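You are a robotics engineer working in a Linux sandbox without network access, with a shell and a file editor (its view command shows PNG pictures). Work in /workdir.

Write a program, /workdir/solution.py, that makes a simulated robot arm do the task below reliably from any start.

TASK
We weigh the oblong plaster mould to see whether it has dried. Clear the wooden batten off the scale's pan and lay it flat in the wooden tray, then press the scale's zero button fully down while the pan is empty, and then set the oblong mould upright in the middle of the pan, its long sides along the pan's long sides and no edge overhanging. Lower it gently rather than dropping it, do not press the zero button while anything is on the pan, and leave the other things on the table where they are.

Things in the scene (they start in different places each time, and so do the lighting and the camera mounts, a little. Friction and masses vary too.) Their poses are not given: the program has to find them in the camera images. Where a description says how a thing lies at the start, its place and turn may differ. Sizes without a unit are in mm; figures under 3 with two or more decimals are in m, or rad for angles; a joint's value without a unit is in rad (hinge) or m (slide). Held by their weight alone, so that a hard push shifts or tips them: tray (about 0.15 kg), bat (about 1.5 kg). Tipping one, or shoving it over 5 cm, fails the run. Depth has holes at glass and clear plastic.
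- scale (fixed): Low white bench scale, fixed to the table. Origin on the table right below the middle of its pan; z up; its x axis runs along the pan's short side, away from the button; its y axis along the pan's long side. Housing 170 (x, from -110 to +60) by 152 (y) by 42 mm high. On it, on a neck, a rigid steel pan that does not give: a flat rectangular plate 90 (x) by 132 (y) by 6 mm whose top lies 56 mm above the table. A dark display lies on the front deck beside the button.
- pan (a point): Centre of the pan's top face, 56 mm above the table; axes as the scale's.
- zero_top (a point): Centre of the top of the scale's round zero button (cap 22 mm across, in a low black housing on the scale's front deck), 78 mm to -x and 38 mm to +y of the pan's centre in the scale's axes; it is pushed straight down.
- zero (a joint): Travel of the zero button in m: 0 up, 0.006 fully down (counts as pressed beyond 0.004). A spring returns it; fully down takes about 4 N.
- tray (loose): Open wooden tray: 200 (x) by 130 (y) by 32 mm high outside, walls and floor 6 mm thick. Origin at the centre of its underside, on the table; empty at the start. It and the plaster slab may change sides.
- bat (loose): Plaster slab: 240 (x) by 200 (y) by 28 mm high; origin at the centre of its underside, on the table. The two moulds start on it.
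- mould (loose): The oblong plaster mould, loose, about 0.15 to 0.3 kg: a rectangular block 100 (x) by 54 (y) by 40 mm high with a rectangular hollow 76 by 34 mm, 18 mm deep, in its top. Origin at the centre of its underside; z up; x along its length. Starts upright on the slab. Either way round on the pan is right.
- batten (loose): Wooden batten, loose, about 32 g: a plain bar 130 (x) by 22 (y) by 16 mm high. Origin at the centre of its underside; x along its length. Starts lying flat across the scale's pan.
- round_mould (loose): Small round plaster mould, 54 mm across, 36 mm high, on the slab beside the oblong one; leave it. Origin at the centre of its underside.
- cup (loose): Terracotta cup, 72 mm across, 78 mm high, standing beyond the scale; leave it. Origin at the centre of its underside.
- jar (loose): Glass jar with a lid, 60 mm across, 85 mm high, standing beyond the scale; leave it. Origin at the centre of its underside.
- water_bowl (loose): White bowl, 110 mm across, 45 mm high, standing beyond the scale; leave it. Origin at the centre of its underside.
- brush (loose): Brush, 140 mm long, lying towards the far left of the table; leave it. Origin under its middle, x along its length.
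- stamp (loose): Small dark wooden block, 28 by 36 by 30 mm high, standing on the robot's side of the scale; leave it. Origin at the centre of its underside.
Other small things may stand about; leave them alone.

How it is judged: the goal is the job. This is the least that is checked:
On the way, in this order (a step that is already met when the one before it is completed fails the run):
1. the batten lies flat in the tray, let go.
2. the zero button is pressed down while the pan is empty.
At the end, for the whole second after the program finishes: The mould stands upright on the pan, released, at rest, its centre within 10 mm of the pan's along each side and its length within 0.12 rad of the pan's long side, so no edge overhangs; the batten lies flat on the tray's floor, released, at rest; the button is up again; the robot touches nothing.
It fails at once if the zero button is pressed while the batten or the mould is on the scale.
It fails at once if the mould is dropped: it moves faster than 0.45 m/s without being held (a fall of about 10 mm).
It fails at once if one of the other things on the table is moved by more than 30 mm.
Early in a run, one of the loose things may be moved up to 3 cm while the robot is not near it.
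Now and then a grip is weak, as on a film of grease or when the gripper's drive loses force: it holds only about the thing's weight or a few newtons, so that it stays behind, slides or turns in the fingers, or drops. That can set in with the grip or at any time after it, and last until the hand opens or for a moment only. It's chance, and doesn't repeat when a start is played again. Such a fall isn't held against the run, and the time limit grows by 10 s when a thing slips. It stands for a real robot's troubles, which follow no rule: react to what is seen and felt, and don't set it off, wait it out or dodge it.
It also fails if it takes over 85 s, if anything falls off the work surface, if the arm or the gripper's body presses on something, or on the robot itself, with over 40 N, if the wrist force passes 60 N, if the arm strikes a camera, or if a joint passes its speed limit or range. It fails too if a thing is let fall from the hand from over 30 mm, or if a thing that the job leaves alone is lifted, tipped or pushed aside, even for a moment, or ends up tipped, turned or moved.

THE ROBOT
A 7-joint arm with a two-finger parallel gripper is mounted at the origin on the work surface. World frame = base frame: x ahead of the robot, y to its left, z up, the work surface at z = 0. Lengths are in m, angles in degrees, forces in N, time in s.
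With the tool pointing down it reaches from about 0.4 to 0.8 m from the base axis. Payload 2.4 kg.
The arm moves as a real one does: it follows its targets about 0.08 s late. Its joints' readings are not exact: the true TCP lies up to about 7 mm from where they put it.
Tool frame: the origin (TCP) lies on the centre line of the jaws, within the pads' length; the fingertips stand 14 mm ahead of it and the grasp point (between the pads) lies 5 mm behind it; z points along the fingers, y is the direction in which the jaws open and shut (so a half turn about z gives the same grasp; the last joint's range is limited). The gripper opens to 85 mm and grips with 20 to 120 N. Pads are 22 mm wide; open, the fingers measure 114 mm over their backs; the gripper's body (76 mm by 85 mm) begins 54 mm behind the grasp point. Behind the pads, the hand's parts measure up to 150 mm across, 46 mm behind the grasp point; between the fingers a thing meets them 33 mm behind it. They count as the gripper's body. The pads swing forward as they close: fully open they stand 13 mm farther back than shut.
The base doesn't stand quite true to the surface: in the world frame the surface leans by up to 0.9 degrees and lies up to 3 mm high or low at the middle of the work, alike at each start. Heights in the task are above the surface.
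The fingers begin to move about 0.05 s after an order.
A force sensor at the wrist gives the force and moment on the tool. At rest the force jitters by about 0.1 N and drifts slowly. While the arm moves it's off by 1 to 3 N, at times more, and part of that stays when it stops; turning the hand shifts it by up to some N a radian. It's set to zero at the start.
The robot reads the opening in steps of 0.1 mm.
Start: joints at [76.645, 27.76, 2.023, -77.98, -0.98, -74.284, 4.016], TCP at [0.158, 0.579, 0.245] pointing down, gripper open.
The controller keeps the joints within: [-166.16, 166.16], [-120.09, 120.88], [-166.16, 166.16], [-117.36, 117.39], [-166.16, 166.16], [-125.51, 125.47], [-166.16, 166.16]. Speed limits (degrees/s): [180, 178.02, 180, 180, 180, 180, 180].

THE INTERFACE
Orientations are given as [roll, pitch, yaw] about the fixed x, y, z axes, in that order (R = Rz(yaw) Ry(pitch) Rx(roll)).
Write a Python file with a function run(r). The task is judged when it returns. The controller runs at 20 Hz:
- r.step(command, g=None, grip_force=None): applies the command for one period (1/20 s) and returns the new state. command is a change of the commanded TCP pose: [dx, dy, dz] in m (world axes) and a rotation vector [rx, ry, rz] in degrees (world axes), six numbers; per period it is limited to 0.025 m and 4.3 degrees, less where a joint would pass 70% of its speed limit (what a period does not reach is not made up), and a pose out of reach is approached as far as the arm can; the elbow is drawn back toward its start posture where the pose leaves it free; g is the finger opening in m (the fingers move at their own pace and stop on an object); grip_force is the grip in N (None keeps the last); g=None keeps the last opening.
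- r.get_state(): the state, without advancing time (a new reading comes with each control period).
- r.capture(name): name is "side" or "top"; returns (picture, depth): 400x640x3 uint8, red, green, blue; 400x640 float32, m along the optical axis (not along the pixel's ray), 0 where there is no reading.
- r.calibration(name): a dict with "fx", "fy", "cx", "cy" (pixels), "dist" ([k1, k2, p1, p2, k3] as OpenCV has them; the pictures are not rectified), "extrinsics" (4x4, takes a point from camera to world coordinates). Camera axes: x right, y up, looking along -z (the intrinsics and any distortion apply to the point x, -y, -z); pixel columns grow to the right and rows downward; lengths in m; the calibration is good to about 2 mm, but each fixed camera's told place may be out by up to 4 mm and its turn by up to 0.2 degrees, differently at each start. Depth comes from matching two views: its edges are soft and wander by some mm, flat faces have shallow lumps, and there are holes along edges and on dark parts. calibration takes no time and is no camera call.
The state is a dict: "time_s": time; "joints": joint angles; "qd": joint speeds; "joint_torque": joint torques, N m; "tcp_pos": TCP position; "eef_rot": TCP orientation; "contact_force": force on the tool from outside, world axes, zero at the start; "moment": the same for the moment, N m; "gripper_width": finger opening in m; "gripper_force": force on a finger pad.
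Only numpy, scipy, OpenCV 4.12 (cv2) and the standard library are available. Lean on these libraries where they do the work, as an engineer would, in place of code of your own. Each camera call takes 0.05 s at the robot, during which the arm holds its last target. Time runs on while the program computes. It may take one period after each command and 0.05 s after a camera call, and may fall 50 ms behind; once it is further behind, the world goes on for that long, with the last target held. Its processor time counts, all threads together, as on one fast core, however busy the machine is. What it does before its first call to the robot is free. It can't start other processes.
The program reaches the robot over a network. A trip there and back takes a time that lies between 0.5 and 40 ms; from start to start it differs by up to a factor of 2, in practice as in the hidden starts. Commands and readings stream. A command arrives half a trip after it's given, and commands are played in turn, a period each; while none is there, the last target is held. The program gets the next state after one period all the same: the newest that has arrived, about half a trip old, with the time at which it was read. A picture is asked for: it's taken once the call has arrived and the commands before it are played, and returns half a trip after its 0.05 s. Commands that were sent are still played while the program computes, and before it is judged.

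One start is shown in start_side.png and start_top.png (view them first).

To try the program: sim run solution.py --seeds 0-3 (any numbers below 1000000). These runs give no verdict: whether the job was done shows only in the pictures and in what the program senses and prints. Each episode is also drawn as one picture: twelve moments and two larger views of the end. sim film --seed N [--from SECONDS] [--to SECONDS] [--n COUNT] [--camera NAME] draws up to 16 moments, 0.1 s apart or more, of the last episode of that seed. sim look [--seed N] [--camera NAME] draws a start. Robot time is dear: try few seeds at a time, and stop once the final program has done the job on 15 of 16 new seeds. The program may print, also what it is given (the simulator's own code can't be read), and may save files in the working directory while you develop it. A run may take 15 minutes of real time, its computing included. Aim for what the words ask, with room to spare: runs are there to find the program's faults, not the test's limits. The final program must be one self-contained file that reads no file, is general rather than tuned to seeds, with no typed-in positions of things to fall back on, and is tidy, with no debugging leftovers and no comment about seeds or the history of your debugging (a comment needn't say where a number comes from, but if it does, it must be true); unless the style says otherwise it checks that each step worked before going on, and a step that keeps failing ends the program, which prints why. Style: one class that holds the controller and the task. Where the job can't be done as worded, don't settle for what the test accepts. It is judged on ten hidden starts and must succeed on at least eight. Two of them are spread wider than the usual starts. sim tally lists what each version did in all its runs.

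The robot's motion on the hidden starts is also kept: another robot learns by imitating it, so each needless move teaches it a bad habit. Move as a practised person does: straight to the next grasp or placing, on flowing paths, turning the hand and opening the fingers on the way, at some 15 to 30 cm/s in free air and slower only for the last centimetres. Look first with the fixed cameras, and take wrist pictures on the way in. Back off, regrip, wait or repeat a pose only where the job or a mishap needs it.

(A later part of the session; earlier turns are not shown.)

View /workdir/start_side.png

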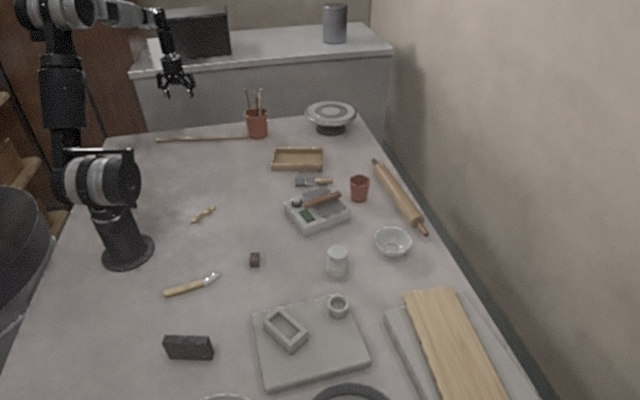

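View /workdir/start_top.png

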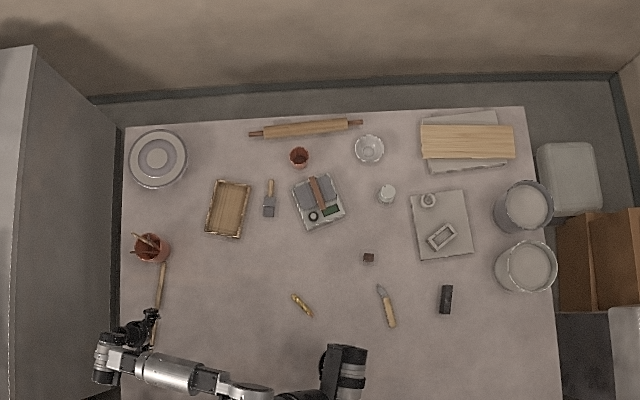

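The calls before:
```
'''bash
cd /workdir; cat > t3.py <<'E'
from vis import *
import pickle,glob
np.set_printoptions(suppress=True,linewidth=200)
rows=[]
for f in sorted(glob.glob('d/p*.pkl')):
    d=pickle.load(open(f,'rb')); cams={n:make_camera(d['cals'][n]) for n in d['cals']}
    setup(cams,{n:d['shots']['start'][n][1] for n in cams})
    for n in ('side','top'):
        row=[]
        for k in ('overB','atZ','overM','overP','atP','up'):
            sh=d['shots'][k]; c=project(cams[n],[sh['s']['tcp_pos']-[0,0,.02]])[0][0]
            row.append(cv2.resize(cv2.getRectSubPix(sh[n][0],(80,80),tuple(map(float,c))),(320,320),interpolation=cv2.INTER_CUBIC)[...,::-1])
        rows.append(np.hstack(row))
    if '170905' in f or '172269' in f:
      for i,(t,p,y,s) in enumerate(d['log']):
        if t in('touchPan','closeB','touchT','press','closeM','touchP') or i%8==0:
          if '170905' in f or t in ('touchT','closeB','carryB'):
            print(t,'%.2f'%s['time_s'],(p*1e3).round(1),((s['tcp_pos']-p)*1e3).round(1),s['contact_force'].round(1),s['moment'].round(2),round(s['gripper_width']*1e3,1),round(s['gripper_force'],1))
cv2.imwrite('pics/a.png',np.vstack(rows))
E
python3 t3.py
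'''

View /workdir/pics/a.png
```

```text
 0.10 [158.  578.4 244.3] [ 0.  0. -0.] [-0.  -0.1  0. ] [-0.    0.01 -0.  ] 85.4 0.0
toB 0.73 [161.9 572.9 244.1] [-3.   4.2  1. ] [-0.4  0.2 -0.1] [-0.01  0.01 -0.  ] 63.4 0.0
toB 1.13 [183.  543.5 242.7] [-6.8  9.9  1.4] [ 0.2  0.6 -0.2] [0.   0.02 0.01] 50.0 0.0
toB 1.53 [219.5 492.5 240.4] [-10.1  14.7   1.7] [-0.4  0.6 -0.3] [0.01 0.   0.  ] 50.0 0.0
toB 1.93 [267.9 424.8 237.4] [-12.8  18.4   1.9] [1.  0.2 0.3] [-0.03  0.01  0.01] 50.0 0.0
toB 2.33 [325.1 344.9 233.8] [-14.7  21.1   2. ] [0.8 1.  0.1] [-0.01  0.   -0.  ] 50.0 0.0
toB 2.73 [387.7 257.5 229.9] [-15.9  22.5   2.8] [ 1.3  0.4 -1.1] [-0.02 -0.03 -0.01] 50.0 0.0
toB 3.13 [452.3 167.1 225.8] [-17.1  22.2   2.2] [ 0.8 -0.4 -0.1] [-0.02 -0.03 -0.03] 50.0 0.0
toB 3.53 [515.7  78.5 221.8] [-16.4  21.4   2.1] [ 1.8 -0.6 -1.1] [-0.02 -0.03 -0.  ] 50.0 0.0
toB 3.93 [574.6  -3.7 218.2] [-15.2  17.6   2.4] [ 0.7 -0.6 -0.8] [-0.03 -0.04 -0.01] 50.0 0.0
toB 4.33 [625.5 -74.9 214.3] [-13.1  14.8   2.8] [ 1.  -1.3  0. ] [-0.04 -0.04 -0.02] 50.0 0.0
toB 4.73 [ 656.6 -118.3  179.3] [-4.6  3.4 15.2] [ 2.  -2.3  0.9] [-0.08 -0.06 -0.01] 50.0 0.0
toB 5.13 [ 657.4 -119.4  136. ] [0.1 1.1 9.5] [ 0.6 -1.7 -0.8] [-0.05 -0.05 -0.02] 50.0 0.0
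toB 5.53 [ 657.4 -119.4  123. ] [0.1 0.4 1.2] [ 1.4 -1.7  0.1] [-0.06 -0.05 -0.02] 50.0 0.0
toB 6.10 [ 657.4 -119.4  103.9] [ 1.   0.2 14. ] [ 1.6 -1.3  1.1] [-0.05 -0.05 -0.01] 50.0 0.0
touchPan 6.45 [ 657.4 -119.4   78.2] [-0.6  0.5  1.8] [ 1.2 -1.4 -0.7] [-0.04 -0.04 -0.02] 50.0 0.0
touchPan 6.50 [ 657.4 -119.4   77.5] [-0.6  0.4  1.2] [ 1.  -1.6 -0.4] [-0.04 -0.04 -0.01] 50.0 0.0
touchPan 6.55 [ 657.4 -119.4   76.7] [-0.2  0.3  1.5] [ 1.1 -1.8  0.1] [-0.03 -0.05 -0.04] 50.0 0.0
touchPan 6.60 [ 657.4 -119.4   76. ] [0.1 0.3 1.8] [ 1.3 -1.7  0.2] [-0.07 -0.04 -0.01] 50.0 0.0
touchPan 6.65 [ 657.4 -119.4   75.2] [0.2 0.3 2. ] [ 1.4 -1.6  0.1] [-0.06 -0.04 -0.01] 50.0 0.0
touchPan 6.70 [ 657.4 -119.4   74.5] [0.2 0.3 2.1] [ 1.6 -1.5  0.2] [-0.04 -0.05 -0.02] 50.0 0.0
touchPan 6.75 [ 657.4 -119.4   73.7] [0.2 0.3 2.2] [ 1.3 -1.5  0.2] [-0.05 -0.03 -0.01] 50.0 0.0
touchPan 6.80 [ 657.4 -119.4   73. ] [0.2 0.3 2.3] [ 1.1 -1.6  0.1] [-0.05 -0.04 -0.01] 50.0 0.0
touchPan 6.85 [ 657.4 -119.4   72.2] [0.2 0.3 2.4] [ 1.5 -1.6  0.2] [-0.05 -0.04 -0.01] 50.0 0.0
touchPan 6.90 [ 657.4 -119.4   71.5] [0.2 0.3 2.6] [ 1.1 -1.6  0.5] [-0.04 -0.04 -0.02] 50.0 0.0
touchPan 6.95 [ 657.4 -119.4   70.7] [0.3 0.3 2.8] [ 1.2 -1.5  0.3] [-0.03 -0.04 -0.02] 50.0 0.0
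touchPan 7.00 [ 657.4 -119.4   70. ] [0.3 0.3 3. ] [ 1.2 -1.4  0.1] [-0.05 -0.05 -0.01] 50.0 0.0
touchPan 7.05 [ 657.4 -119.4   69.2] [0.4 0.3 3.2] [ 1.3 -1.8  0.2] [-0.04 -0.04 -0.03] 50.0 0.0
touchPan 7.10 [ 657.4 -119.4   68.5] [0.4 0.3 3.3] [ 1.3 -1.4  0.3] [-0.04 -0.03 -0.03] 50.0 0.0
touchPan 7.15 [ 657.4 -119.4   67.7] [0.4 0.3 3.2] [ 1.3 -1.4  0.4] [-0.06 -0.06 -0.03] 50.0 0.0
touchPan 7.20 [ 657.4 -119.4   67. ] [0.4 0.3 3.1] [ 1.3 -1.5  0.1] [-0.06 -0.05 -0.01] 50.0 0.0
touchPan 7.25 [ 657.4 -119.4   66.2] [0.3 0.3 2.9] [ 1.3 -1.5 -0.2] [-0.06 -0.06 -0.02] 50.0 0.0
touchPan 7.30 [ 657.4 -119.4   65.5] [0.2 0.3 2.8] [ 1.3 -1.7 -0. ] [-0.05 -0.04 -0.03] 50.0 0.0
touchPan 7.35 [ 657.4 -119.4   64.7] [0.2 0.3 2.7] [ 1.5 -1.6  0.3] [-0.04 -0.04 -0.03] 50.0 0.0
touchPan 7.40 [ 657.4 -119.4   64. ] [0.2 0.3 2.6] [ 1.3 -1.6  0.3] [-0.06 -0.04 -0.02] 50.0 0.0
touchPan 7.45 [ 657.4 -119.4   63.2] [0.2 0.3 2.5] [ 1.3 -1.5  0. ] [-0.06 -0.04 -0.01] 50.0 0.0
touchPan 7.50 [ 657.4 -119.4   62.5] [0.2 0.3 2.5] [ 1.4 -1.6  0.2] [-0.03 -0.06 -0.01] 50.0 0.0
touchPan 7.55 [ 657.4 -119.4   61.7] [0.2 0.3 3. ] [-1.1 -0.3 13. ] [0.56 0.4  0.05] 50.0 6.5
touchPan 7.60 [ 657.4 -119.4   61.7] [0.3 0.3 3. ] [-4.6  0.6 18.3] [0.83 1.07 0.16] 50.0 9.1
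touchPan 7.65 [ 657.4 -119.4   61.7] [0.3 0.3 2.9] [-6.5  1.2 24.3] [1.15 1.39 0.2 ] 50.0 12.1
touchPan 7.70 [ 657.4 -119.4   61.7] [0.3 0.3 2.9] [-6.4  1.  22.4] [1.05 1.37 0.21] 50.0 11.1
touchPan 7.75 [ 657.4 -119.4   61.7] [0.3 0.3 2.9] [-5.4  0.8 21.7] [1.   1.18 0.18] 50.0 10.8
touchPan 7.80 [ 657.4 -119.4   61.7] [0.3 0.4 2.9] [-4.7  0.7 21.1] [0.94 1.07 0.15] 50.0 10.5
touchPan 7.85 [ 657.4 -119.4   61.7] [0.3 0.3 2.9] [-4.6  0.5 20.9] [0.94 1.02 0.16] 50.0 10.4
touchPan 7.90 [ 657.4 -119.4   61.7] [0.2 0.3 2.9] [-4.3  0.6 20.8] [0.89 0.98 0.15] 50.0 10.3
touchPan 7.95 [ 657.4 -119.4   61.7] [0.3 0.3 2.9] [-4.4  0.6 21. ] [0.93 1.02 0.14] 50.0 10.4
touchPan 8.16 [ 657.4 -119.4   62.6] [0.2 0.3 2. ] [-4.4  0.5 20.8] [0.91 0.99 0.15] 50.0 10.3
touchPan 8.21 [ 657.4 -119.4   64.7] [ 0.2  0.3 -0. ] [-4.4  0.7 17.9] [0.86 1.   0.13] 50.0 8.8
touchPan 8.26 [ 657.4 -119.4   66.8] [ 0.2  0.3 -2. ] [-2.1 -0.6  8.5] [0.38 0.66 0.08] 50.0 4.2
touchPan 8.31 [ 657.4 -119.4   67.7] [ 0.3  0.3 -2.7] [ 1.4 -1.7 -0.1] [-0.05 -0.06 -0.02] 50.0 0.0
closeB 8.36 [ 657.4 -119.4   67.7] [ 0.3  0.4 -1.8] [ 1.4 -2.   0. ] [-0.05 -0.05 -0.02] 50.0 0.0
closeB 8.41 [ 657.4 -119.4   67.7] [ 0.1  0.5 -0.9] [ 1.1 -1.6  0.2] [-0.05 -0.04 -0.02] 48.6 0.0
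closeB 8.46 [ 657.4 -119.4   67.7] [ 0.2  0.4 -0.3] [ 1.2 -1.6  0.1] [-0.05 -0.02 -0.03] 41.7 0.0
closeB 8.51 [ 657.4 -119.4   67.7] [0.3 0.3 0.1] [ 1.4 -1.3 -0. ] [-0.03 -0.06 -0.02] 34.2 0.0
closeB 8.56 [ 657.4 -119.4   67.7] [0.3 0.3 0.2] [ 1.4 -1.5  0.2] [-0.   -0.06  0.  ] 26.7 0.1
closeB 8.61 [ 657.4 -119.4   67.7] [0.3 0.2 0.6] [ 4.5 -2.6  0.9] [-0.12 -0.32 -0.01] 21.0 41.1
closeB 8.66 [ 657.4 -119.4   67.7] [0.2 0.2 0.6] [ 1.5 -1.9  0.2] [-0.06 -0.07 -0.01] 21.0 41.0
closeB 8.71 [ 657.4 -119.4   67.7] [0.1 0.3 0.5] [ 1.4 -1.8 -0.1] [-0.05 -0.05 -0.03] 21.0 41.0
closeB 8.76 [ 657.4 -119.4   67.7] [0.  0.3 0.5] [ 1.3 -1.6 -0.2] [-0.04 -0.04 -0.02] 21.0 41.1
closeB 8.81 [ 657.4 -119.4   67.7] [0.  0.3 0.6] [ 1.4 -1.7 -0.3] [-0.05 -0.05 -0.01] 21.0 41.1
closeB 8.86 [ 657.4 -119.4   67.7] [0.  0.4 0.6] [ 1.3 -1.6 -0.4] [-0.05 -0.04 -0.02] 21.0 41.1
closeB 8.91 [ 657.4 -119.4   67.7] [0.  0.4 0.7] [ 1.3 -1.7 -0.3] [-0.06 -0.05 -0.03] 21.0 41.1
closeB 8.96 [ 657.4 -119.4   67.7] [0.  0.4 0.7] [ 1.4 -1.7 -0.3] [-0.05 -0.04 -0.03] 21.0 41.1
closeB 9.01 [ 657.4 -119.4   67.7] [0.  0.4 0.8] [ 1.3 -1.6 -0.3] [-0.05 -0.05 -0.01] 21.0 41.1
carryB 9.06 [ 657.4 -119.4   68.1] [0.  0.4 0.4] [ 1.2 -1.6 -0.3] [-0.05 -0.05 -0.03] 21.0 41.1
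carryB 9.46 [ 657.4 -119.4   98.8] [ -0.7   0.4 -11.5] [ 1.3 -1.9 -0.3] [-0.05 -0.05 -0.  ] 21.0 41.0
carryB 9.86 [639.2 -79.  142. ] [ 10.1 -19.3  -2.5] [ 1.4 -2.5  0.3] [-0.09 -0.07 -0.01] 21.0 41.1
carryB 10.26 [599.8   8.5 145.1] [ 10.5 -22.5   1.5] [ 0.4 -1.5 -1. ] [-0.07 -0.07 -0.02] 21.0 41.1
carryB 10.66 [554.9 108.1 146.8] [ 11.2 -24.5   1.6] [ 2.  -2.6  0.2] [-0.06 -0.04 -0.01] 21.0 41.1
carryB 11.06 [510.1 207.7 148.4] [ 10.5 -24.4   1.7] [ 1.8 -1.4 -0.1] [-0.07 -0.03 -0.02] 21.0 41.1
carryB 11.46 [470.7 295.  145.3] [  7.9 -20.3   5.8] [ 1.7 -2.1 -0.6] [-0.04 -0.03 -0.03] 21.0 41.1
carryB 11.86 [457.4 324.6  91.5] [-1.2  2.4 17.4] [ 0.4 -1.9 -0.1] [-0.02 -0.02 -0.01] 21.0 41.1
carryB 12.26 [457.4 324.6  60.8] [0.1 0.1 4.5] [ 1.2 -1.2 -0.4] [-0.06 -0.04 -0.01] 21.0 41.0
carryB 12.82 [457.4 324.6  52.5] [0.4 0.6 8. ] [ 1.2 -1.8  0.3] [-0.08 -0.04 -0.04] 21.0 41.1
touchT 13.07 [457.4 324.6  39.7] [-0.2  0.1  2.4] [ 1.6 -1.7 -0.9] [-0.07 -0.05 -0.02] 21.0 41.0
touchT 13.12 [457.4 324.6  38.9] [-0.5 -0.1  1.2] [ 1.1 -1.9 -0.4] [-0.07 -0.02 -0.01] 21.0 41.0
touchT 13.18 [457.4 324.6  38.2] [-0.3 -0.   1.3] [ 1.3 -1.7 -0.2] [-0.05 -0.04 -0.02] 21.0 41.0
touchT 13.22 [457.4 324.6  37.4] [-0.1  0.2  1.8] [ 1.2 -1.9 -0.1] [-0.05 -0.04 -0.03] 21.0 41.0
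touchT 13.28 [457.4 324.6  36.7] [0.2 0.3 2.3] [ 1.2 -1.8 -0.4] [-0.05 -0.05 -0.03] 21.0 41.0
touchT 13.32 [457.4 324.6  35.9] [0.3 0.5 2.7] [ 1.3 -2.  -0.2] [-0.06 -0.04 -0.02] 21.0 41.0
touchT 13.38 [457.4 324.6  35.2] [0.4 0.6 2.8] [ 1.3 -1.6 -0.2] [-0.06 -0.03 -0.03] 21.0 41.0
touchT 13.43 [457.4 324.6  34.4] [0.5 0.6 2.9] [ 1.3 -1.5  0. ] [-0.04 -0.03 -0.03] 21.0 41.0
touchT 13.47 [457.4 324.6  33.7] [0.3 0.5 2.8] [ 1.  -1.7 -0.1] [-0.06 -0.02 -0.  ] 21.0 41.0
touchT 13.53 [457.4 324.6  32.9] [0.2 0.4 2.7] [ 1.1 -1.6 -0.2] [-0.06 -0.03 -0.02] 21.0 41.0
touchT 13.57 [457.4 324.6  32.2] [0.2 0.4 2.6] [ 1.3 -1.8 -0.4] [-0.05 -0.05 -0.03] 21.0 41.0
touchT 13.62 [457.4 324.6  31.4] [0.2 0.4 2.5] [ 1.1 -1.8 -0.4] [-0.07 -0.04 -0.03] 21.0 41.0
touchT 13.68 [457.4 324.6  30.7] [0.2 0.4 2.5] [ 1.4 -1.7 -0.1] [-0.06 -0.04 -0.02] 21.0 41.0
touchT 13.72 [457.4 324.6  29.9] [0.2 0.4 2.5] [ 1.1 -1.8 -0.2] [-0.07 -0.05 -0.02] 21.0 41.0
touchT 13.78 [457.4 324.6  29.2] [0.2 0.4 2.5] [ 1.3 -1.8 -0. ] [-0.06 -0.05 -0.03] 21.0 41.0
touchT 13.82 [457.4 324.6  28.4] [0.2 0.4 2.5] [ 1.1 -1.8 -0.2] [-0.05 -0.03 -0.03] 21.0 41.0
touchT 13.88 [457.4 324.6  27.7] [0.2 0.4 2.5] [ 1.1 -1.6 -0.1] [-0.03 -0.04 -0.01] 21.0 41.0
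touchT 13.93 [457.4 324.6  26.9] [0.2 0.4 2.5] [ 1.2 -1.9 -0. ] [-0.05 -0.04 -0.02] 21.0 41.0
touchT 13.97 [457.4 324.6  26.2] [0.2 0.4 2.5] [ 0.9 -1.7  0.3] [-0.06 -0.03 -0.03] 21.0 41.0
touchT 14.03 [457.4 324.6  25.4] [0.2 0.4 2.5] [ 1.1 -1.8 -0.2] [-0.05 -0.05 -0.02] 21.0 41.0
touchT 14.07 [457.4 324.6  24.7] [0.2 0.3 2.5] [ 1.4 -1.6  0. ] [-0.06 -0.04 -0.02] 21.0 41.0
touchT 14.12 [457.4 324.6  23.9] [0.2 0.3 2.5] [ 1.2 -1.6 -0.2] [-0.05 -0.04 -0.02] 21.0 41.0
touchT 14.18 [457.4 324.6  23.2] [0.2 0.3 2.5] [ 1.2 -1.6 -0.1] [-0.07 -0.04 -0.01] 21.0 41.0
touchT 14.22 [457.4 324.6  22.4] [0.2 0.3 2.5] [ 1.6 -1.7  1.9] [-0.07 -0.   -0.01] 21.0 41.3
touchT 14.28 [457.4 324.6  21.7] [0.2 0.3 3.1] [-1.9 -1.5 19.5] [-0.07  0.66 -0.04] 21.0 43.4
touchT 14.32 [457.4 324.6  21.7] [0.2 0.4 3.1] [-2.7 -2.5 21.4] [-0.3   0.83 -0.05] 21.0 43.6
touchT 14.38 [457.4 324.6  21.7] [0.2 0.4 3.1] [-3.5 -2.4 25.2] [-0.28  0.95 -0.05] 21.0 44.1
touchT 14.43 [457.4 324.6  21.7] [0.2 0.4 3.1] [-3.3 -2.6 23.9] [-0.31  0.93 -0.07] 21.0 43.9
touchT 14.47 [457.4 324.6  21.7] [0.2 0.4 3.1] [-3.1 -2.7 23. ] [-0.32  0.9  -0.07] 21.0 43.8
open 14.82 [457.4 324.6  21.7] [-0.1  0.2  0.7] [ 1.2 -1.7  0.1] [-0.05 -0.03 -0.01] 45.0 0.0
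toZ 15.22 [457.4 324.6  60. ] [ -0.7  -0.4 -16.4] [ 1.5 -1.4 -0.3] [-0.06 -0.03 -0.03] 45.0 0.0
toZ 15.62 [457.4 324.6  92.4] [0.8 0.8 0.1] [ 1.8 -1.6  0.5] [-0.04 -0.05 -0.01] 43.6 0.0
toZ 16.02 [457.9 323.2 134.8] [ -0.5   1.6 -14.4] [ 1.5 -2.3 -0.2] [-0.05 -0.05 -0.01] 0.0 0.0
toZ 16.43 [484.7 253.1 159.2] [-7.2 24.5  2.9] [ 0.5 -2.6  0.6] [-0.05 -0.03 -0.01] 0.0 0.0
toZ 16.82 [522.5 153.8 157.6] [-9.8 26.7  3.5] [ 1.7 -1.   1. ] [-0.06 -0.03 -0.04] 0.0 0.0
toZ 17.23 [561.6  51.3 155.9] [-9.6 25.7  3.4] [ 1.6 -2.1 -0.4] [-0.05 -0.04 -0.02] 0.0 0.0
toZ 17.62 [595.2 -36.7 150.5] [-7.6 18.1  6.8] [ 1.6 -1.1 -0.5] [-0.08 -0.05 -0.05] 0.0 0.0
toZ 18.02 [605.3 -63.3 105.9] [ 0.7 -1.  13. ] [ 0.8 -2.1 -0.5] [-0.07 -0.05 -0.02] 0.0 0.0
toZ 18.43 [605.3 -63.3  94. ] [0.2 0.9 0.9] [ 1.2 -1.9  0.3] [-0.07 -0.04 -0.02] 0.0 0.0
press 18.68 [605.3 -63.3  93.3] [0.  0.4 1.1] [ 1.2 -1.9  0.2] [-0.06 -0.06 -0.01] 0.0 0.0
press 18.73 [605.3 -63.3  92.5] [0.1 0.3 1.9] [ 1.2 -1.8  0.4] [-0.06 -0.04 -0.01] 0.0 0.0
press 18.78 [605.3 -63.3  91.8] [0.2 0.2 2.4] [ 1.3 -1.8  0.4] [-0.06 -0.04 -0.02] 0.0 0.0
press 18.83 [605.3 -63.3  91. ] [0.3 0.3 2.8] [ 1.2 -1.6  0.2] [-0.06 -0.05 -0.03] 0.0 0.0
press 18.88 [605.3 -63.3  90.3] [0.4 0.3 3.1] [ 1.4 -1.8  0.2] [-0.08 -0.05 -0.02] 0.0 0.0
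press 18.93 [605.3 -63.3  89.5] [0.4 0.4 3.4] [ 1.4 -1.8  0.1] [-0.06 -0.05 -0.02] 0.0 0.0
press 18.98 [605.3 -63.3  88.8] [0.5 0.4 3.6] [ 1.4 -2.   0.1] [-0.07 -0.03 -0.02] 0.0 0.0
press 19.03 [605.3 -63.3  88. ] [0.5 0.3 3.5] [ 1.2 -1.9  0.2] [-0.06 -0.05 -0.02] 0.0 0.0
press 19.08 [605.3 -63.3  87.3] [0.4 0.3 3.3] [ 1.1 -1.9 -0.1] [-0.05 -0.05 -0.02] 0.0 0.0
press 19.13 [605.3 -63.3  86.5] [0.3 0.3 3.1] [ 1.2 -2.   0.2] [-0.07 -0.04 -0.03] 0.0 0.0
press 19.18 [605.3 -63.3  85.8] [0.3 0.3 2.9] [ 0.9 -1.9  0.3] [-0.07 -0.04 -0.02] 0.0 0.0
press 19.23 [605.3 -63.3  85. ] [0.2 0.3 2.7] [ 1.  -1.6  0.3] [-0.06 -0.04 -0.01] 0.0 0.0
press 19.28 [605.3 -63.3  84.3] [0.2 0.3 2.6] [ 1.  -1.8  0. ] [-0.06 -0.04 -0.02] 0.0 0.0
press 19.33 [605.3 -63.3  83.5] [0.2 0.3 2.6] [ 1.  -2.  -0.2] [-0.07 -0.03 -0.02] 0.0 0.0
press 19.38 [605.3 -63.3  82.8] [0.2 0.3 2.5] [ 1.1 -1.9 -0. ] [-0.06 -0.03 -0.03] 0.0 0.0
press 19.43 [605.3 -63.3  82. ] [0.2 0.3 2.5] [ 1.2 -1.8  0.2] [-0.06 -0.04 -0.03] 0.0 0.0
press 19.48 [605.3 -63.3  81.3] [0.2 0.3 2.5] [ 1.1 -1.9  0.1] [-0.05 -0.04 -0.02] 0.0 0.0
press 19.53 [605.3 -63.3  80.5] [0.2 0.3 2.5] [ 1.2 -1.9  0.2] [-0.03 -0.04 -0.02] 0.0 0.0
press 19.58 [605.3 -63.3  79.8] [0.2 0.3 2.5] [ 1.5 -1.8  0.1] [-0.04 -0.04 -0.01] 0.0 0.0
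press 19.63 [605.3 -63.3  79. ] [0.2 0.3 2.5] [ 1.3 -1.6  0.3] [-0.05 -0.04 -0.01] 0.0 0.0
press 19.68 [605.3 -63.3  78.3] [0.2 0.3 2.5] [ 1.2 -1.7  0.1] [-0.06 -0.05 -0.02] 0.0 0.0
press 19.73 [605.3 -63.3  77.5] [0.2 0.3 2.5] [ 1.2 -1.8  0.4] [-0.04 -0.03 -0.02] 0.0 0.0
press 19.78 [605.3 -63.3  76.8] [0.2 0.3 2.5] [ 1.4 -1.8  0.2] [-0.05 -0.06 -0.01] 0.0 0.0
press 19.83 [605.3 -63.3  76. ] [0.2 0.3 2.5] [ 1.1 -2.   0. ] [-0.05 -0.04 -0.01] 0.0 0.0
press 19.88 [605.3 -63.3  75.3] [0.2 0.3 2.5] [ 1.  -1.9  0.1] [-0.07 -0.05 -0.02] 0.0 0.0
press 19.93 [605.3 -63.3  74.5] [0.2 0.3 2.5] [ 1.2 -1.9  0.1] [-0.05 -0.05 -0.02] 0.0 0.0
press 19.98 [605.3 -63.3  73.8] [0.2 0.3 2.5] [ 1.  -1.9  1.4] [-0.02 -0.   -0.04] 0.0 0.6
press 20.03 [605.3 -63.3  73. ] [0.2 0.4 2.6] [ 0.9 -1.7  1.7] [-0.    0.04 -0.03] 0.0 0.7
press 20.08 [605.3 -63.3  72.3] [0.2 0.4 2.6] [ 0.7 -1.5  1.8] [ 0.01  0.07 -0.02] 0.0 0.9
press 20.13 [605.3 -63.3  71.5] [0.2 0.4 2.7] [ 0.7 -1.7  2.3] [ 0.02  0.08 -0.01] 0.0 1.1
press 20.18 [605.3 -63.3  70.8] [0.2 0.4 2.7] [ 0.5 -1.6  2.7] [ 0.03  0.11 -0.02] 0.0 1.2
press 20.23 [605.3 -63.3  70. ] [0.2 0.4 2.7] [ 0.3 -1.6  2.8] [ 0.04  0.11 -0.03] 0.0 1.4
press 20.28 [605.3 -63.3  69.3] [0.2 0.4 2.7] [ 0.2 -1.6  3.5] [ 0.05  0.16 -0.03] 0.0 1.6
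press 20.33 [605.3 -63.3  68.5] [0.2 0.4 2.7] [ 0.3 -1.4  3.7] [ 0.05  0.17 -0.01] 0.0 1.7
press 20.38 [605.3 -63.3  67.8] [0.2 0.4 2.7] [ 0.2 -1.3  4.6] [ 0.11  0.21 -0.02] 0.0 2.2
press 20.43 [605.3 -63.3  67. ] [0.2 0.4 3.2] [-1.8 -0.1 15.9] [ 0.34  0.61 -0.02] 0.0 7.9
press 20.48 [605.3 -63.3  67. ] [0.2 0.4 3.1] [-3.6  0.1 17.6] [ 0.38  0.94 -0.  ] 0.0 8.7
press 20.53 [605.3 -63.3  67. ] [0.2 0.4 3.1] [-4.4  0.4 19.4] [ 0.44  1.14 -0.02] 0.0 9.6
press 20.58 [605.3 -63.3  67. ] [0.2 0.4 3. ] [-4.4  0.6 21. ] [ 0.46  1.1  -0.  ] 0.0 10.4
press 20.63 [605.3 -63.3  67. ] [0.2 0.4 3. ] [-5.   0.5 22. ] [ 0.47  1.23 -0.01] 0.0 10.9
press 20.68 [605.3 -63.3  67. ] [0.2 0.4 3. ] [-5.4  0.7 23.3] [ 0.5   1.31 -0.01] 0.0 11.5
press 20.73 [605.3 -63.3  67. ] [0.3 0.4 3. ] [-5.9  1.  24.5] [ 0.53  1.4  -0.02] 0.0 12.1
press 20.78 [605.3 -63.3  67. ] [0.3 0.4 2.9] [-6.4  1.  25.7] [ 0.55  1.5  -0.01] 0.0 12.7
press 20.83 [605.3 -63.3  67. ] [0.3 0.4 2.9] [-6.8  1.1 27. ] [ 0.59  1.59 -0.  ] 0.0 13.3
toM 21.15 [605.3 -63.3  75.6] [ 0.2  0.4 -5.3] [-2.7 -0.4 10.3] [ 0.26  0.77 -0.02] 0.0 5.1
toM 21.55 [605.3 -63.3 114. ] [ 0.5  0.2 -3. ] [ 0.7 -1.4  0.8] [-0.05 -0.05 -0.02] 0.0 0.0
toM 21.95 [605.2 -63.3 145.9] [ -0.1   0.5 -13.4] [ 1.5 -1.4 -0.1] [-0.06 -0.04 -0.02] 45.8 0.0
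toM 22.35 [ 571.6 -123.1  173.3] [12.5 21.2  1.6] [ 1.1 -1.1  0. ] [-0.06 -0.05 -0.03] 85.0 0.0
toM 22.75 [ 519.6 -215.5  172.1] [12.9 24.   1.1] [ 0.7 -1.9  0.7] [-0.07 -0.05 -0.03] 85.0 0.0
toM 23.15 [ 466.2 -310.4  170.9] [11.3 23.1  1.7] [ 0.6 -1.8  0.5] [-0.08 -0.04 -0.03] 85.0 0.0
toM 23.55 [ 429.2 -376.2  138.3] [ 2.9  7.5 19. ] [ 0.8 -2.9  0.7] [-0.12  0.   -0.02] 85.0 0.0
toM 23.95 [ 428.8 -377.    92.3] [-1.  -0.3  7.6] [ 1.5 -2.9 -0.3] [-0.08 -0.03 -0.01] 85.0 0.0
toM 24.51 [ 428.8 -377.    86.1] [0.3 0.3 4.7] [ 0.6 -2.8  0.5] [-0.08 -0.02 -0.05] 85.0 0.0
toM 24.91 [ 428.8 -377.    45.2] [-0.3  0.7  7.8] [ 0.5 -2.2 -0.4] [-0.07 -0.03 -0.03] 85.0 0.0
closeM 25.01 [ 428.8 -377.    44.1] [-0.6  0.9  1.1] [ 0.5 -3.  -0.5] [-0.09 -0.04 -0.02] 85.0 0.0
closeM 25.06 [ 428.8 -377.    44.1] [-0.6  0.9 -0.2] [ 0.8 -2.6 -0.6] [-0.09 -0.03 -0.02] 83.6 0.0
closeM 25.11 [ 428.8 -377.    44.1] [-0.4  0.7 -0.3] [ 0.7 -2.7 -0.2] [-0.09 -0.03 -0.03] 77.3 0.0
closeM 25.16 [ 428.8 -377.    44.1] [-0.2  0.5 -0.2] [ 0.7 -2.8  0.1] [-0.07 -0.05 -0.03] 70.5 0.0
closeM 25.21 [ 428.8 -377.    44.1] [0.1 0.4 0.1] [5.  1.1 2.9] [ 0.5  -0.82 -0.01] 63.4 2.0
closeM 25.26 [ 428.8 -377.    44.1] [0.6 0.5 0.5] [ 1.9 -2.   1.4] [ 0.09 -0.26 -0.05] 56.2 0.7
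closeM 25.31 [ 428.8 -377.    44.1] [0.6 0.2 0.8] [ 1.6 -3.2 -2.5] [-0.07 -0.17 -0.03] 53.4 44.5
closeM 25.36 [ 428.8 -377.    44.1] [0.4 0.3 0.8] [ 1.7 -2.4  3.6] [ 0.14 -0.43 -0.05] 53.4 45.4
closeM 25.41 [ 428.8 -377.    44.1] [0.3 0.3 0.8] [ 1.4 -2.8 -0.2] [-0.06 -0.19 -0.02] 53.4 44.7
closeM 25.46 [ 428.8 -377.    44.1] [0.2 0.4 0.8] [ 1.4 -2.9 -0.2] [-0.08 -0.24 -0.05] 53.4 44.7
closeM 25.51 [ 428.8 -377.    44.1] [0.2 0.4 0.8] [ 1.5 -2.8 -0. ] [-0.06 -0.2  -0.03] 53.4 44.7
closeM 25.56 [ 428.8 -377.    44.1] [0.2 0.4 0.8] [ 1.5 -2.7 -0.3] [-0.06 -0.22 -0.04] 53.4 44.7
closeM 25.61 [ 428.8 -377.    44.1] [0.2 0.4 0.8] [ 1.6 -2.9 -0.4] [-0.07 -0.22 -0.05] 53.4 44.7
closeM 25.66 [ 428.8 -377.    44.1] [0.2 0.4 0.8] [ 1.5 -2.7 -0.5] [-0.07 -0.21 -0.04] 53.4 44.7
closeM 25.71 [ 428.8 -377.    44.1] [0.1 0.4 0.9] [ 1.3 -2.8 -0.6] [-0.09 -0.21 -0.04] 53.4 44.7
closeM 25.76 [ 428.8 -377.    44.1] [0.1 0.4 0.9] [ 1.4 -2.7 -0.6] [-0.09 -0.2  -0.04] 53.4 44.7
closeM 25.81 [ 428.8 -377.    44.1] [0.1 0.4 0.9] [ 1.4 -2.8 -0.7] [-0.08 -0.18 -0.05] 53.4 44.6
closeM 25.86 [ 428.8 -377.    44.1] [0.1 0.4 0.9] [ 1.3 -2.7 -0.7] [-0.07 -0.19 -0.03] 53.4 44.6
carryM 26.27 [ 428.8 -377.    57.2] [-0.9  1.2 -8.7] [ 0.1 -2.6 -3.3] [-0.08 -0.02 -0.02] 53.4 44.4
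carryM 26.68 [ 435.  -370.3  120.5] [ -6.1  -6.  -17.5] [-0.2 -2.4 -2.8] [-0.13  0.02 -0.03] 53.1 50.0
carryM 27.07 [ 499.5 -301.9  140.9] [-18.6 -20.9   3.8] [ 1.3 -3.1 -2.2] [-0.09  0.02 -0.03] 53.1 50.1
carryM 27.48 [ 574.7 -222.2  141.8] [-19.5 -21.7   3.5] [-0.5 -2.4 -2.4] [-0.09  0.   -0.03] 53.1 50.1
carryM 27.88 [ 640.7 -152.1  140.8] [-15.2 -17.1   5.1] [-0.7 -3.8 -2.4] [-0.07  0.   -0.02] 53.1 50.1
carryM 28.27 [ 665.8 -125.5  106.4] [ 1.5  0.6 14.9] [-0.6 -2.3 -2.8] [-0.02 -0.04 -0.03] 53.1 50.1
carryM 28.68 [ 665.8 -125.5   97.8] [0.2 0.3 1. ] [-0.5 -3.  -2.3] [-0.1   0.02 -0.01] 53.1 50.1
touchP 28.88 [ 665.8 -125.5   97.1] [0.1 0.3 1.3] [-0.8 -3.  -2.5] [-0.09  0.03 -0.02] 53.1 50.1
touchP 28.93 [ 665.8 -125.5   96.3] [0.2 0.2 2.1] [-0.6 -2.7 -2.3] [-0.09  0.03 -0.02] 53.1 50.1
touchP 28.98 [ 665.8 -125.5   95.6] [0.3 0.  2.5] [-0.5 -3.  -2.4] [-0.12  0.04 -0.05] 53.1 50.1
touchP 29.03 [ 665.8 -125.5   94.8] [0.2 0.1 2.6] [-0.7 -2.9 -2.5] [-0.09  0.03 -0.03] 53.1 50.1
touchP 29.08 [ 665.8 -125.5   94.1] [0.2 0.3 2.6] [-0.7 -2.9 -2.5] [-0.1   0.03 -0.02] 53.1 50.1
touchP 29.13 [ 665.8 -125.5   93.3] [0.2 0.4 2.7] [-0.6 -3.  -2.5] [-0.09  0.04 -0.03] 53.1 50.1
touchP 29.18 [ 665.8 -125.5   92.6] [0.2 0.4 2.9] [-0.8 -3.1 -2.6] [-0.1   0.03 -0.03] 53.1 50.1
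touchP 29.23 [ 665.8 -125.5   91.8] [0.3 0.4 3.1] [-0.7 -3.2 -2.8] [-0.08  0.03 -0.01] 53.1 50.1
touchP 29.28 [ 665.8 -125.5   91.1] [0.4 0.3 3.3] [-0.9 -3.1 -2.8] [-0.1   0.03 -0.02] 53.1 50.1
touchP 29.33 [ 665.8 -125.5   90.3] [0.4 0.3 3.5] [-0.7 -2.9 -2.3] [-0.08  0.02 -0.03] 53.1 50.1
touchP 29.38 [ 665.8 -125.5   89.6] [0.4 0.3 3.6] [-0.7 -3.1 -2.5] [-0.09  0.03 -0.02] 53.1 50.1
touchP 29.43 [ 665.8 -125.5   88.8] [0.4 0.3 3.5] [-0.7 -3.  -2.3] [-0.1   0.02 -0.02] 53.1 50.1
touchP 29.48 [ 665.8 -125.5   88.1] [0.4 0.3 3.3] [-0.6 -2.8 -2.6] [-0.09  0.03 -0.02] 53.1 50.1
touchP 29.53 [ 665.8 -125.5   87.3] [0.3 0.3 3.1] [-0.9 -2.5 -3. ] [-0.08  0.04 -0.03] 53.1 50.1
touchP 29.58 [ 665.8 -125.5   86.6] [0.2 0.3 2.9] [-1.  -2.7 -2.7] [-0.09  0.03 -0.04] 53.1 50.1
touchP 29.63 [ 665.8 -125.5   85.8] [0.2 0.3 2.7] [-0.8 -2.9 -3. ] [-0.08  0.02 -0.02] 53.1 50.1
touchP 29.68 [ 665.8 -125.5   85.1] [0.2 0.3 2.6] [-0.8 -2.9 -2.9] [-0.09  0.02 -0.04] 53.1 50.1
touchP 29.73 [ 665.8 -125.5   84.3] [0.2 0.3 2.6] [-0.7 -2.8 -2.6] [-0.09  0.04 -0.04] 53.1 50.1
touchP 29.78 [ 665.8 -125.5   83.6] [0.2 0.3 2.5] [-0.8 -2.6 -2.5] [-0.08  0.03 -0.03] 53.1 50.1
touchP 29.83 [ 665.8 -125.5   82.8] [0.2 0.3 2.5] [-0.7 -2.7 -2.6] [-0.09  0.03 -0.03] 53.1 50.1
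touchP 29.88 [ 665.8 -125.5   82.1] [0.2 0.3 2.5] [-0.6 -2.9 -2.6] [-0.1   0.03 -0.03] 53.1 50.1
touchP 29.93 [ 665.8 -125.5   81.3] [0.2 0.3 2.5] [-0.7 -2.8 -2.6] [-0.09  0.04 -0.02] 53.1 50.1
touchP 29.98 [ 665.8 -125.5   80.6] [0.2 0.3 2.5] [-0.4 -2.7 -2.6] [-0.11  0.01 -0.03] 53.1 50.1
touchP 30.03 [ 665.8 -125.5   79.8] [0.2 0.3 2.5] [-0.7 -3.1 -2.6] [-0.09  0.02 -0.01] 53.1 50.1
touchP 30.08 [ 665.8 -125.5   79.1] [0.2 0.3 2.5] [-1.1 -3.5  1.2] [ 0.02  0.15 -0.  ] 53.1 50.6
touchP 30.13 [ 665.8 -125.5   79.1] [0.1 0.2 2.3] [-2.6 -2.7  5.9] [0.43 0.45 0.07] 53.1 51.1
touchP 30.18 [ 665.8 -125.5   79.1] [0.2 0.1 2.1] [-3.3 -2.8  8.8] [0.57 0.62 0.11] 53.1 51.4
touchP 30.23 [ 665.8 -125.5   79.1] [0.2 0.1 2. ] [-3.5 -2.7 10.8] [0.7  0.66 0.11] 53.1 51.7
touchP 30.28 [ 665.8 -125.5   79.1] [0.2 0.  2. ] [-3.8 -2.5 12.6] [0.77 0.74 0.11] 53.1 51.9
touchP 30.33 [ 665.8 -125.5   79.1] [0.3 0.  2. ] [-3.9 -2.5 13.1] [0.81 0.76 0.14] 53.1 52.0
touchP 30.38 [ 665.8 -125.5   79.1] [0.3 0.  2. ] [-3.8 -2.6 12.5] [0.8  0.74 0.13] 53.1 52.0
touchP 30.43 [ 665.8 -125.5   79.1] [0.3 0.  2. ] [-3.8 -2.8 12.6] [0.77 0.72 0.13] 53.1 52.0
touchP 30.48 [ 665.8 -125.5   79.1] [0.3 0.  2. ] [-3.7 -2.6 12.7] [0.77 0.73 0.12] 53.1 52.0
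open 31.00 [ 665.8 -125.5   79.1] [0.1 0.4 0.2] [-0.7 -3.   0.4] [-0.1   0.03 -0.04] 84.9 0.0
open 31.40 [ 665.8 -125.5  117.2] [ -1.    0.5 -16.8] [-1.1 -3.3 -0.2] [-0.11  0.01 -0.04] 85.0 0.0
open 31.80 [ 665.8 -125.5  171.8] [ 0.7  0.2 -5.4] [-0.3 -2.9  0.5] [-0.1   0.02 -0.04] 85.0 0.0
open 32.36 [ 658.5 -119.4  175.4] [ 6.3 -5.5 -1.7] [-0.3 -3.5 -0.2] [-0.13 -0.   -0.03] 85.0 0.0
open 32.76 [596.8 -68.  197. ] [ 18.  -15.5  -6.3] [-0.4 -3.1  0.9] [-0.1   0.   -0.03] 85.0 0.0
open 33.16 [546.6 -26.2 214.5] [ 6.2 -5.  -1.1] [-0.3 -2.3  0.3] [-0.08  0.06 -0.02] 85.0 0.0
closeB 7.59 [507.8 -70.2  69.5] [ 0.   0.3 -1.2] [ 0.7 -0.4 -0.1] [ 0.   -0.02 -0.  ] 50.0 0.0
closeB 7.64 [507.8 -70.2  69.5] [-0.   0.3 -0.2] [ 0.7 -0.2 -0.2] [-0.01 -0.06 -0.01] 46.5 0.0
closeB 7.69 [507.8 -70.2  69.5] [0.2 0.3 0.3] [ 0.6 -0.3 -0.2] [-0.01 -0.05 -0.02] 39.2 0.0
closeB 7.74 [507.8 -70.2  69.5] [0.3 0.3 0.5] [ 0.2  0.2 -0.2] [ 0.01 -0.02 -0.  ] 31.7 0.0
closeB 7.79 [507.8 -70.2  69.5] [0.4 0.3 0.5] [ 0.5 -0.1  0.1] [ 0.02 -0.03 -0.  ] 24.2 0.1
closeB 7.84 [507.8 -70.2  69.5] [0.4 0.2 0.8] [0.9 0.3 5.2] [ 0.19 -0.15 -0.02] 21.0 40.9
closeB 7.89 [507.8 -70.2  69.5] [0.3 0.3 0.8] [ 0.7 -0.2 -0.5] [-0.   -0.02 -0.01] 21.0 39.9
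closeB 7.94 [507.8 -70.2  69.5] [0.2 0.3 0.8] [ 1.1 -0.2  1.8] [ 0.02 -0.14 -0.01] 21.0 40.1
closeB 7.99 [507.8 -70.2  69.5] [0.1 0.3 0.8] [ 1.  -0.3  0.4] [-0.03 -0.11 -0.01] 21.0 40.0
closeB 8.04 [507.8 -70.2  69.5] [0.1 0.3 0.8] [ 1.  -0.2  0.6] [-0.01 -0.09 -0.03] 21.0 40.0
closeB 8.09 [507.8 -70.2  69.5] [0.  0.3 0.8] [ 1.  -0.3  0.4] [-0.01 -0.1  -0.01] 21.0 40.0
closeB 8.14 [507.8 -70.2  69.5] [-0.1  0.3  0.8] [ 0.9 -0.3  0. ] [-0.02 -0.1  -0.01] 21.0 40.0
closeB 8.19 [507.8 -70.2  69.5] [-0.1  0.4  0.8] [ 0.8 -0.3 -0. ] [-0.01 -0.08 -0.01] 21.0 40.0
closeB 8.24 [507.8 -70.2  69.5] [-0.1  0.4  0.8] [ 0.8 -0.3 -0.1] [-0.02 -0.08 -0.01] 21.0 40.0
carryB 8.59 [507.8 -70.2  93.7] [-1.3  0.4 -9.9] [ 1.   0.6 -0.8] [-0.01 -0.05 -0.01] 21.0 39.9
carryB 8.99 [ 502.8 -112.7  141.6] [ 3.7 21.2 -2. ] [ 0.4 -0.1  0.6] [ 0.02 -0.06 -0.02] 21.0 39.9
carryB 9.39 [ 491.  -214.8  142. ] [ 3.4 24.   3.3] [ 0.9  0.  -1. ] [-0.   -0.05 -0.03] 21.0 39.9
carryB 9.79 [ 478.3 -323.7  140.6] [ 2.2 22.   3.6] [ 1.2 -1.3 -0.4] [ 0.   -0.05 -0.03] 21.0 39.9
carryB 10.19 [ 468.3 -409.6  114.6] [ 1. 11. 17.] [ 0.9 -0.5  0.4] [-0.04 -0.04 -0.03] 21.0 39.9
carryB 10.59 [ 467.8 -414.2   57.6] [0.5 0.5 9.9] [ 0.8 -0.4 -0.5] [-0.01 -0.06 -0.03] 21.0 39.9
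carryB 10.99 [ 467.8 -414.2   49.4] [0.2 0.4 0.5] [ 0.9 -0.4 -0.3] [ 0.   -0.06 -0.01] 21.0 39.9
touchT 11.53 [ 467.8 -414.2   28.6] [ 0.9 -0.4  3.6] [ 1.3 -0.5  6.6] [-0.06 -0.58 -0.02] 21.0 41.2
touchT 11.57 [ 467.8 -414.2   27.9] [ 0.9 -0.4  2.9] [1.2 0.2 7.1] [-0.01 -0.67 -0.01] 21.0 41.3
touchT 11.62 [ 467.8 -414.2   27.1] [ 0.9 -0.4  3. ] [0.3 0.3 8.1] [ 0.05 -0.52  0.  ] 21.0 41.4
touchT 11.68 [ 467.8 -414.2   26.4] [ 0.9 -0.5  3.3] [0.  0.2 8. ] [ 0.09 -0.46  0.03] 21.0 41.4
touchT 11.72 [ 467.8 -414.2   25.6] [ 0.9 -0.6  3.5] [-0.2  0.4  7.8] [ 0.08 -0.44  0.04] 21.0 41.4
touchT 11.78 [ 467.8 -414.2   24.9] [ 1.  -0.6  3.6] [-0.4  0.2  8.2] [ 0.07 -0.48  0.04] 21.0 41.5
touchT 11.82 [ 467.8 -414.2   24.1] [ 1.  -0.6  3.6] [-0.2 -0.6  7.8] [-0.08 -0.47 -0.02] 21.0 41.5
touchT 11.88 [ 467.8 -414.2   23.4] [ 0.9 -0.6  3.6] [ 0.3 -0.1  7.6] [ 0.07 -0.54  0.04] 21.0 41.5
touchT 11.93 [ 467.8 -414.2   22.6] [ 0.9 -0.6  3.6] [-0.5 -0.2  7.4] [-0.05 -0.3  -0.04] 21.0 41.6
touchT 11.97 [ 467.8 -414.2   21.9] [ 0.9 -0.7  3.7] [-0.7  1.3 14.7] [ 0.28 -0.28 -0.03] 21.0 42.6
touchT 12.03 [ 467.8 -414.2   21.9] [ 0.9 -0.7  3.6] [-1.7  2.8 19.7] [ 0.57 -0.16  0.02] 21.0 43.2
touchT 12.07 [ 467.8 -414.2   21.9] [ 0.9 -0.8  3.6] [-2.9  4.3 22.8] [0.82 0.03 0.04] 21.0 43.6
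touchT 12.12 [ 467.8 -414.2   21.9] [ 1.  -0.9  3.5] [-3.1  4.3 24.9] [0.85 0.08 0.03] 21.0 43.8
touchT 12.18 [ 467.8 -414.2   21.9] [ 1.  -1.   3.5] [-3.   4.2 25.9] [ 0.85  0.07 -0.01] 21.0 43.9
```

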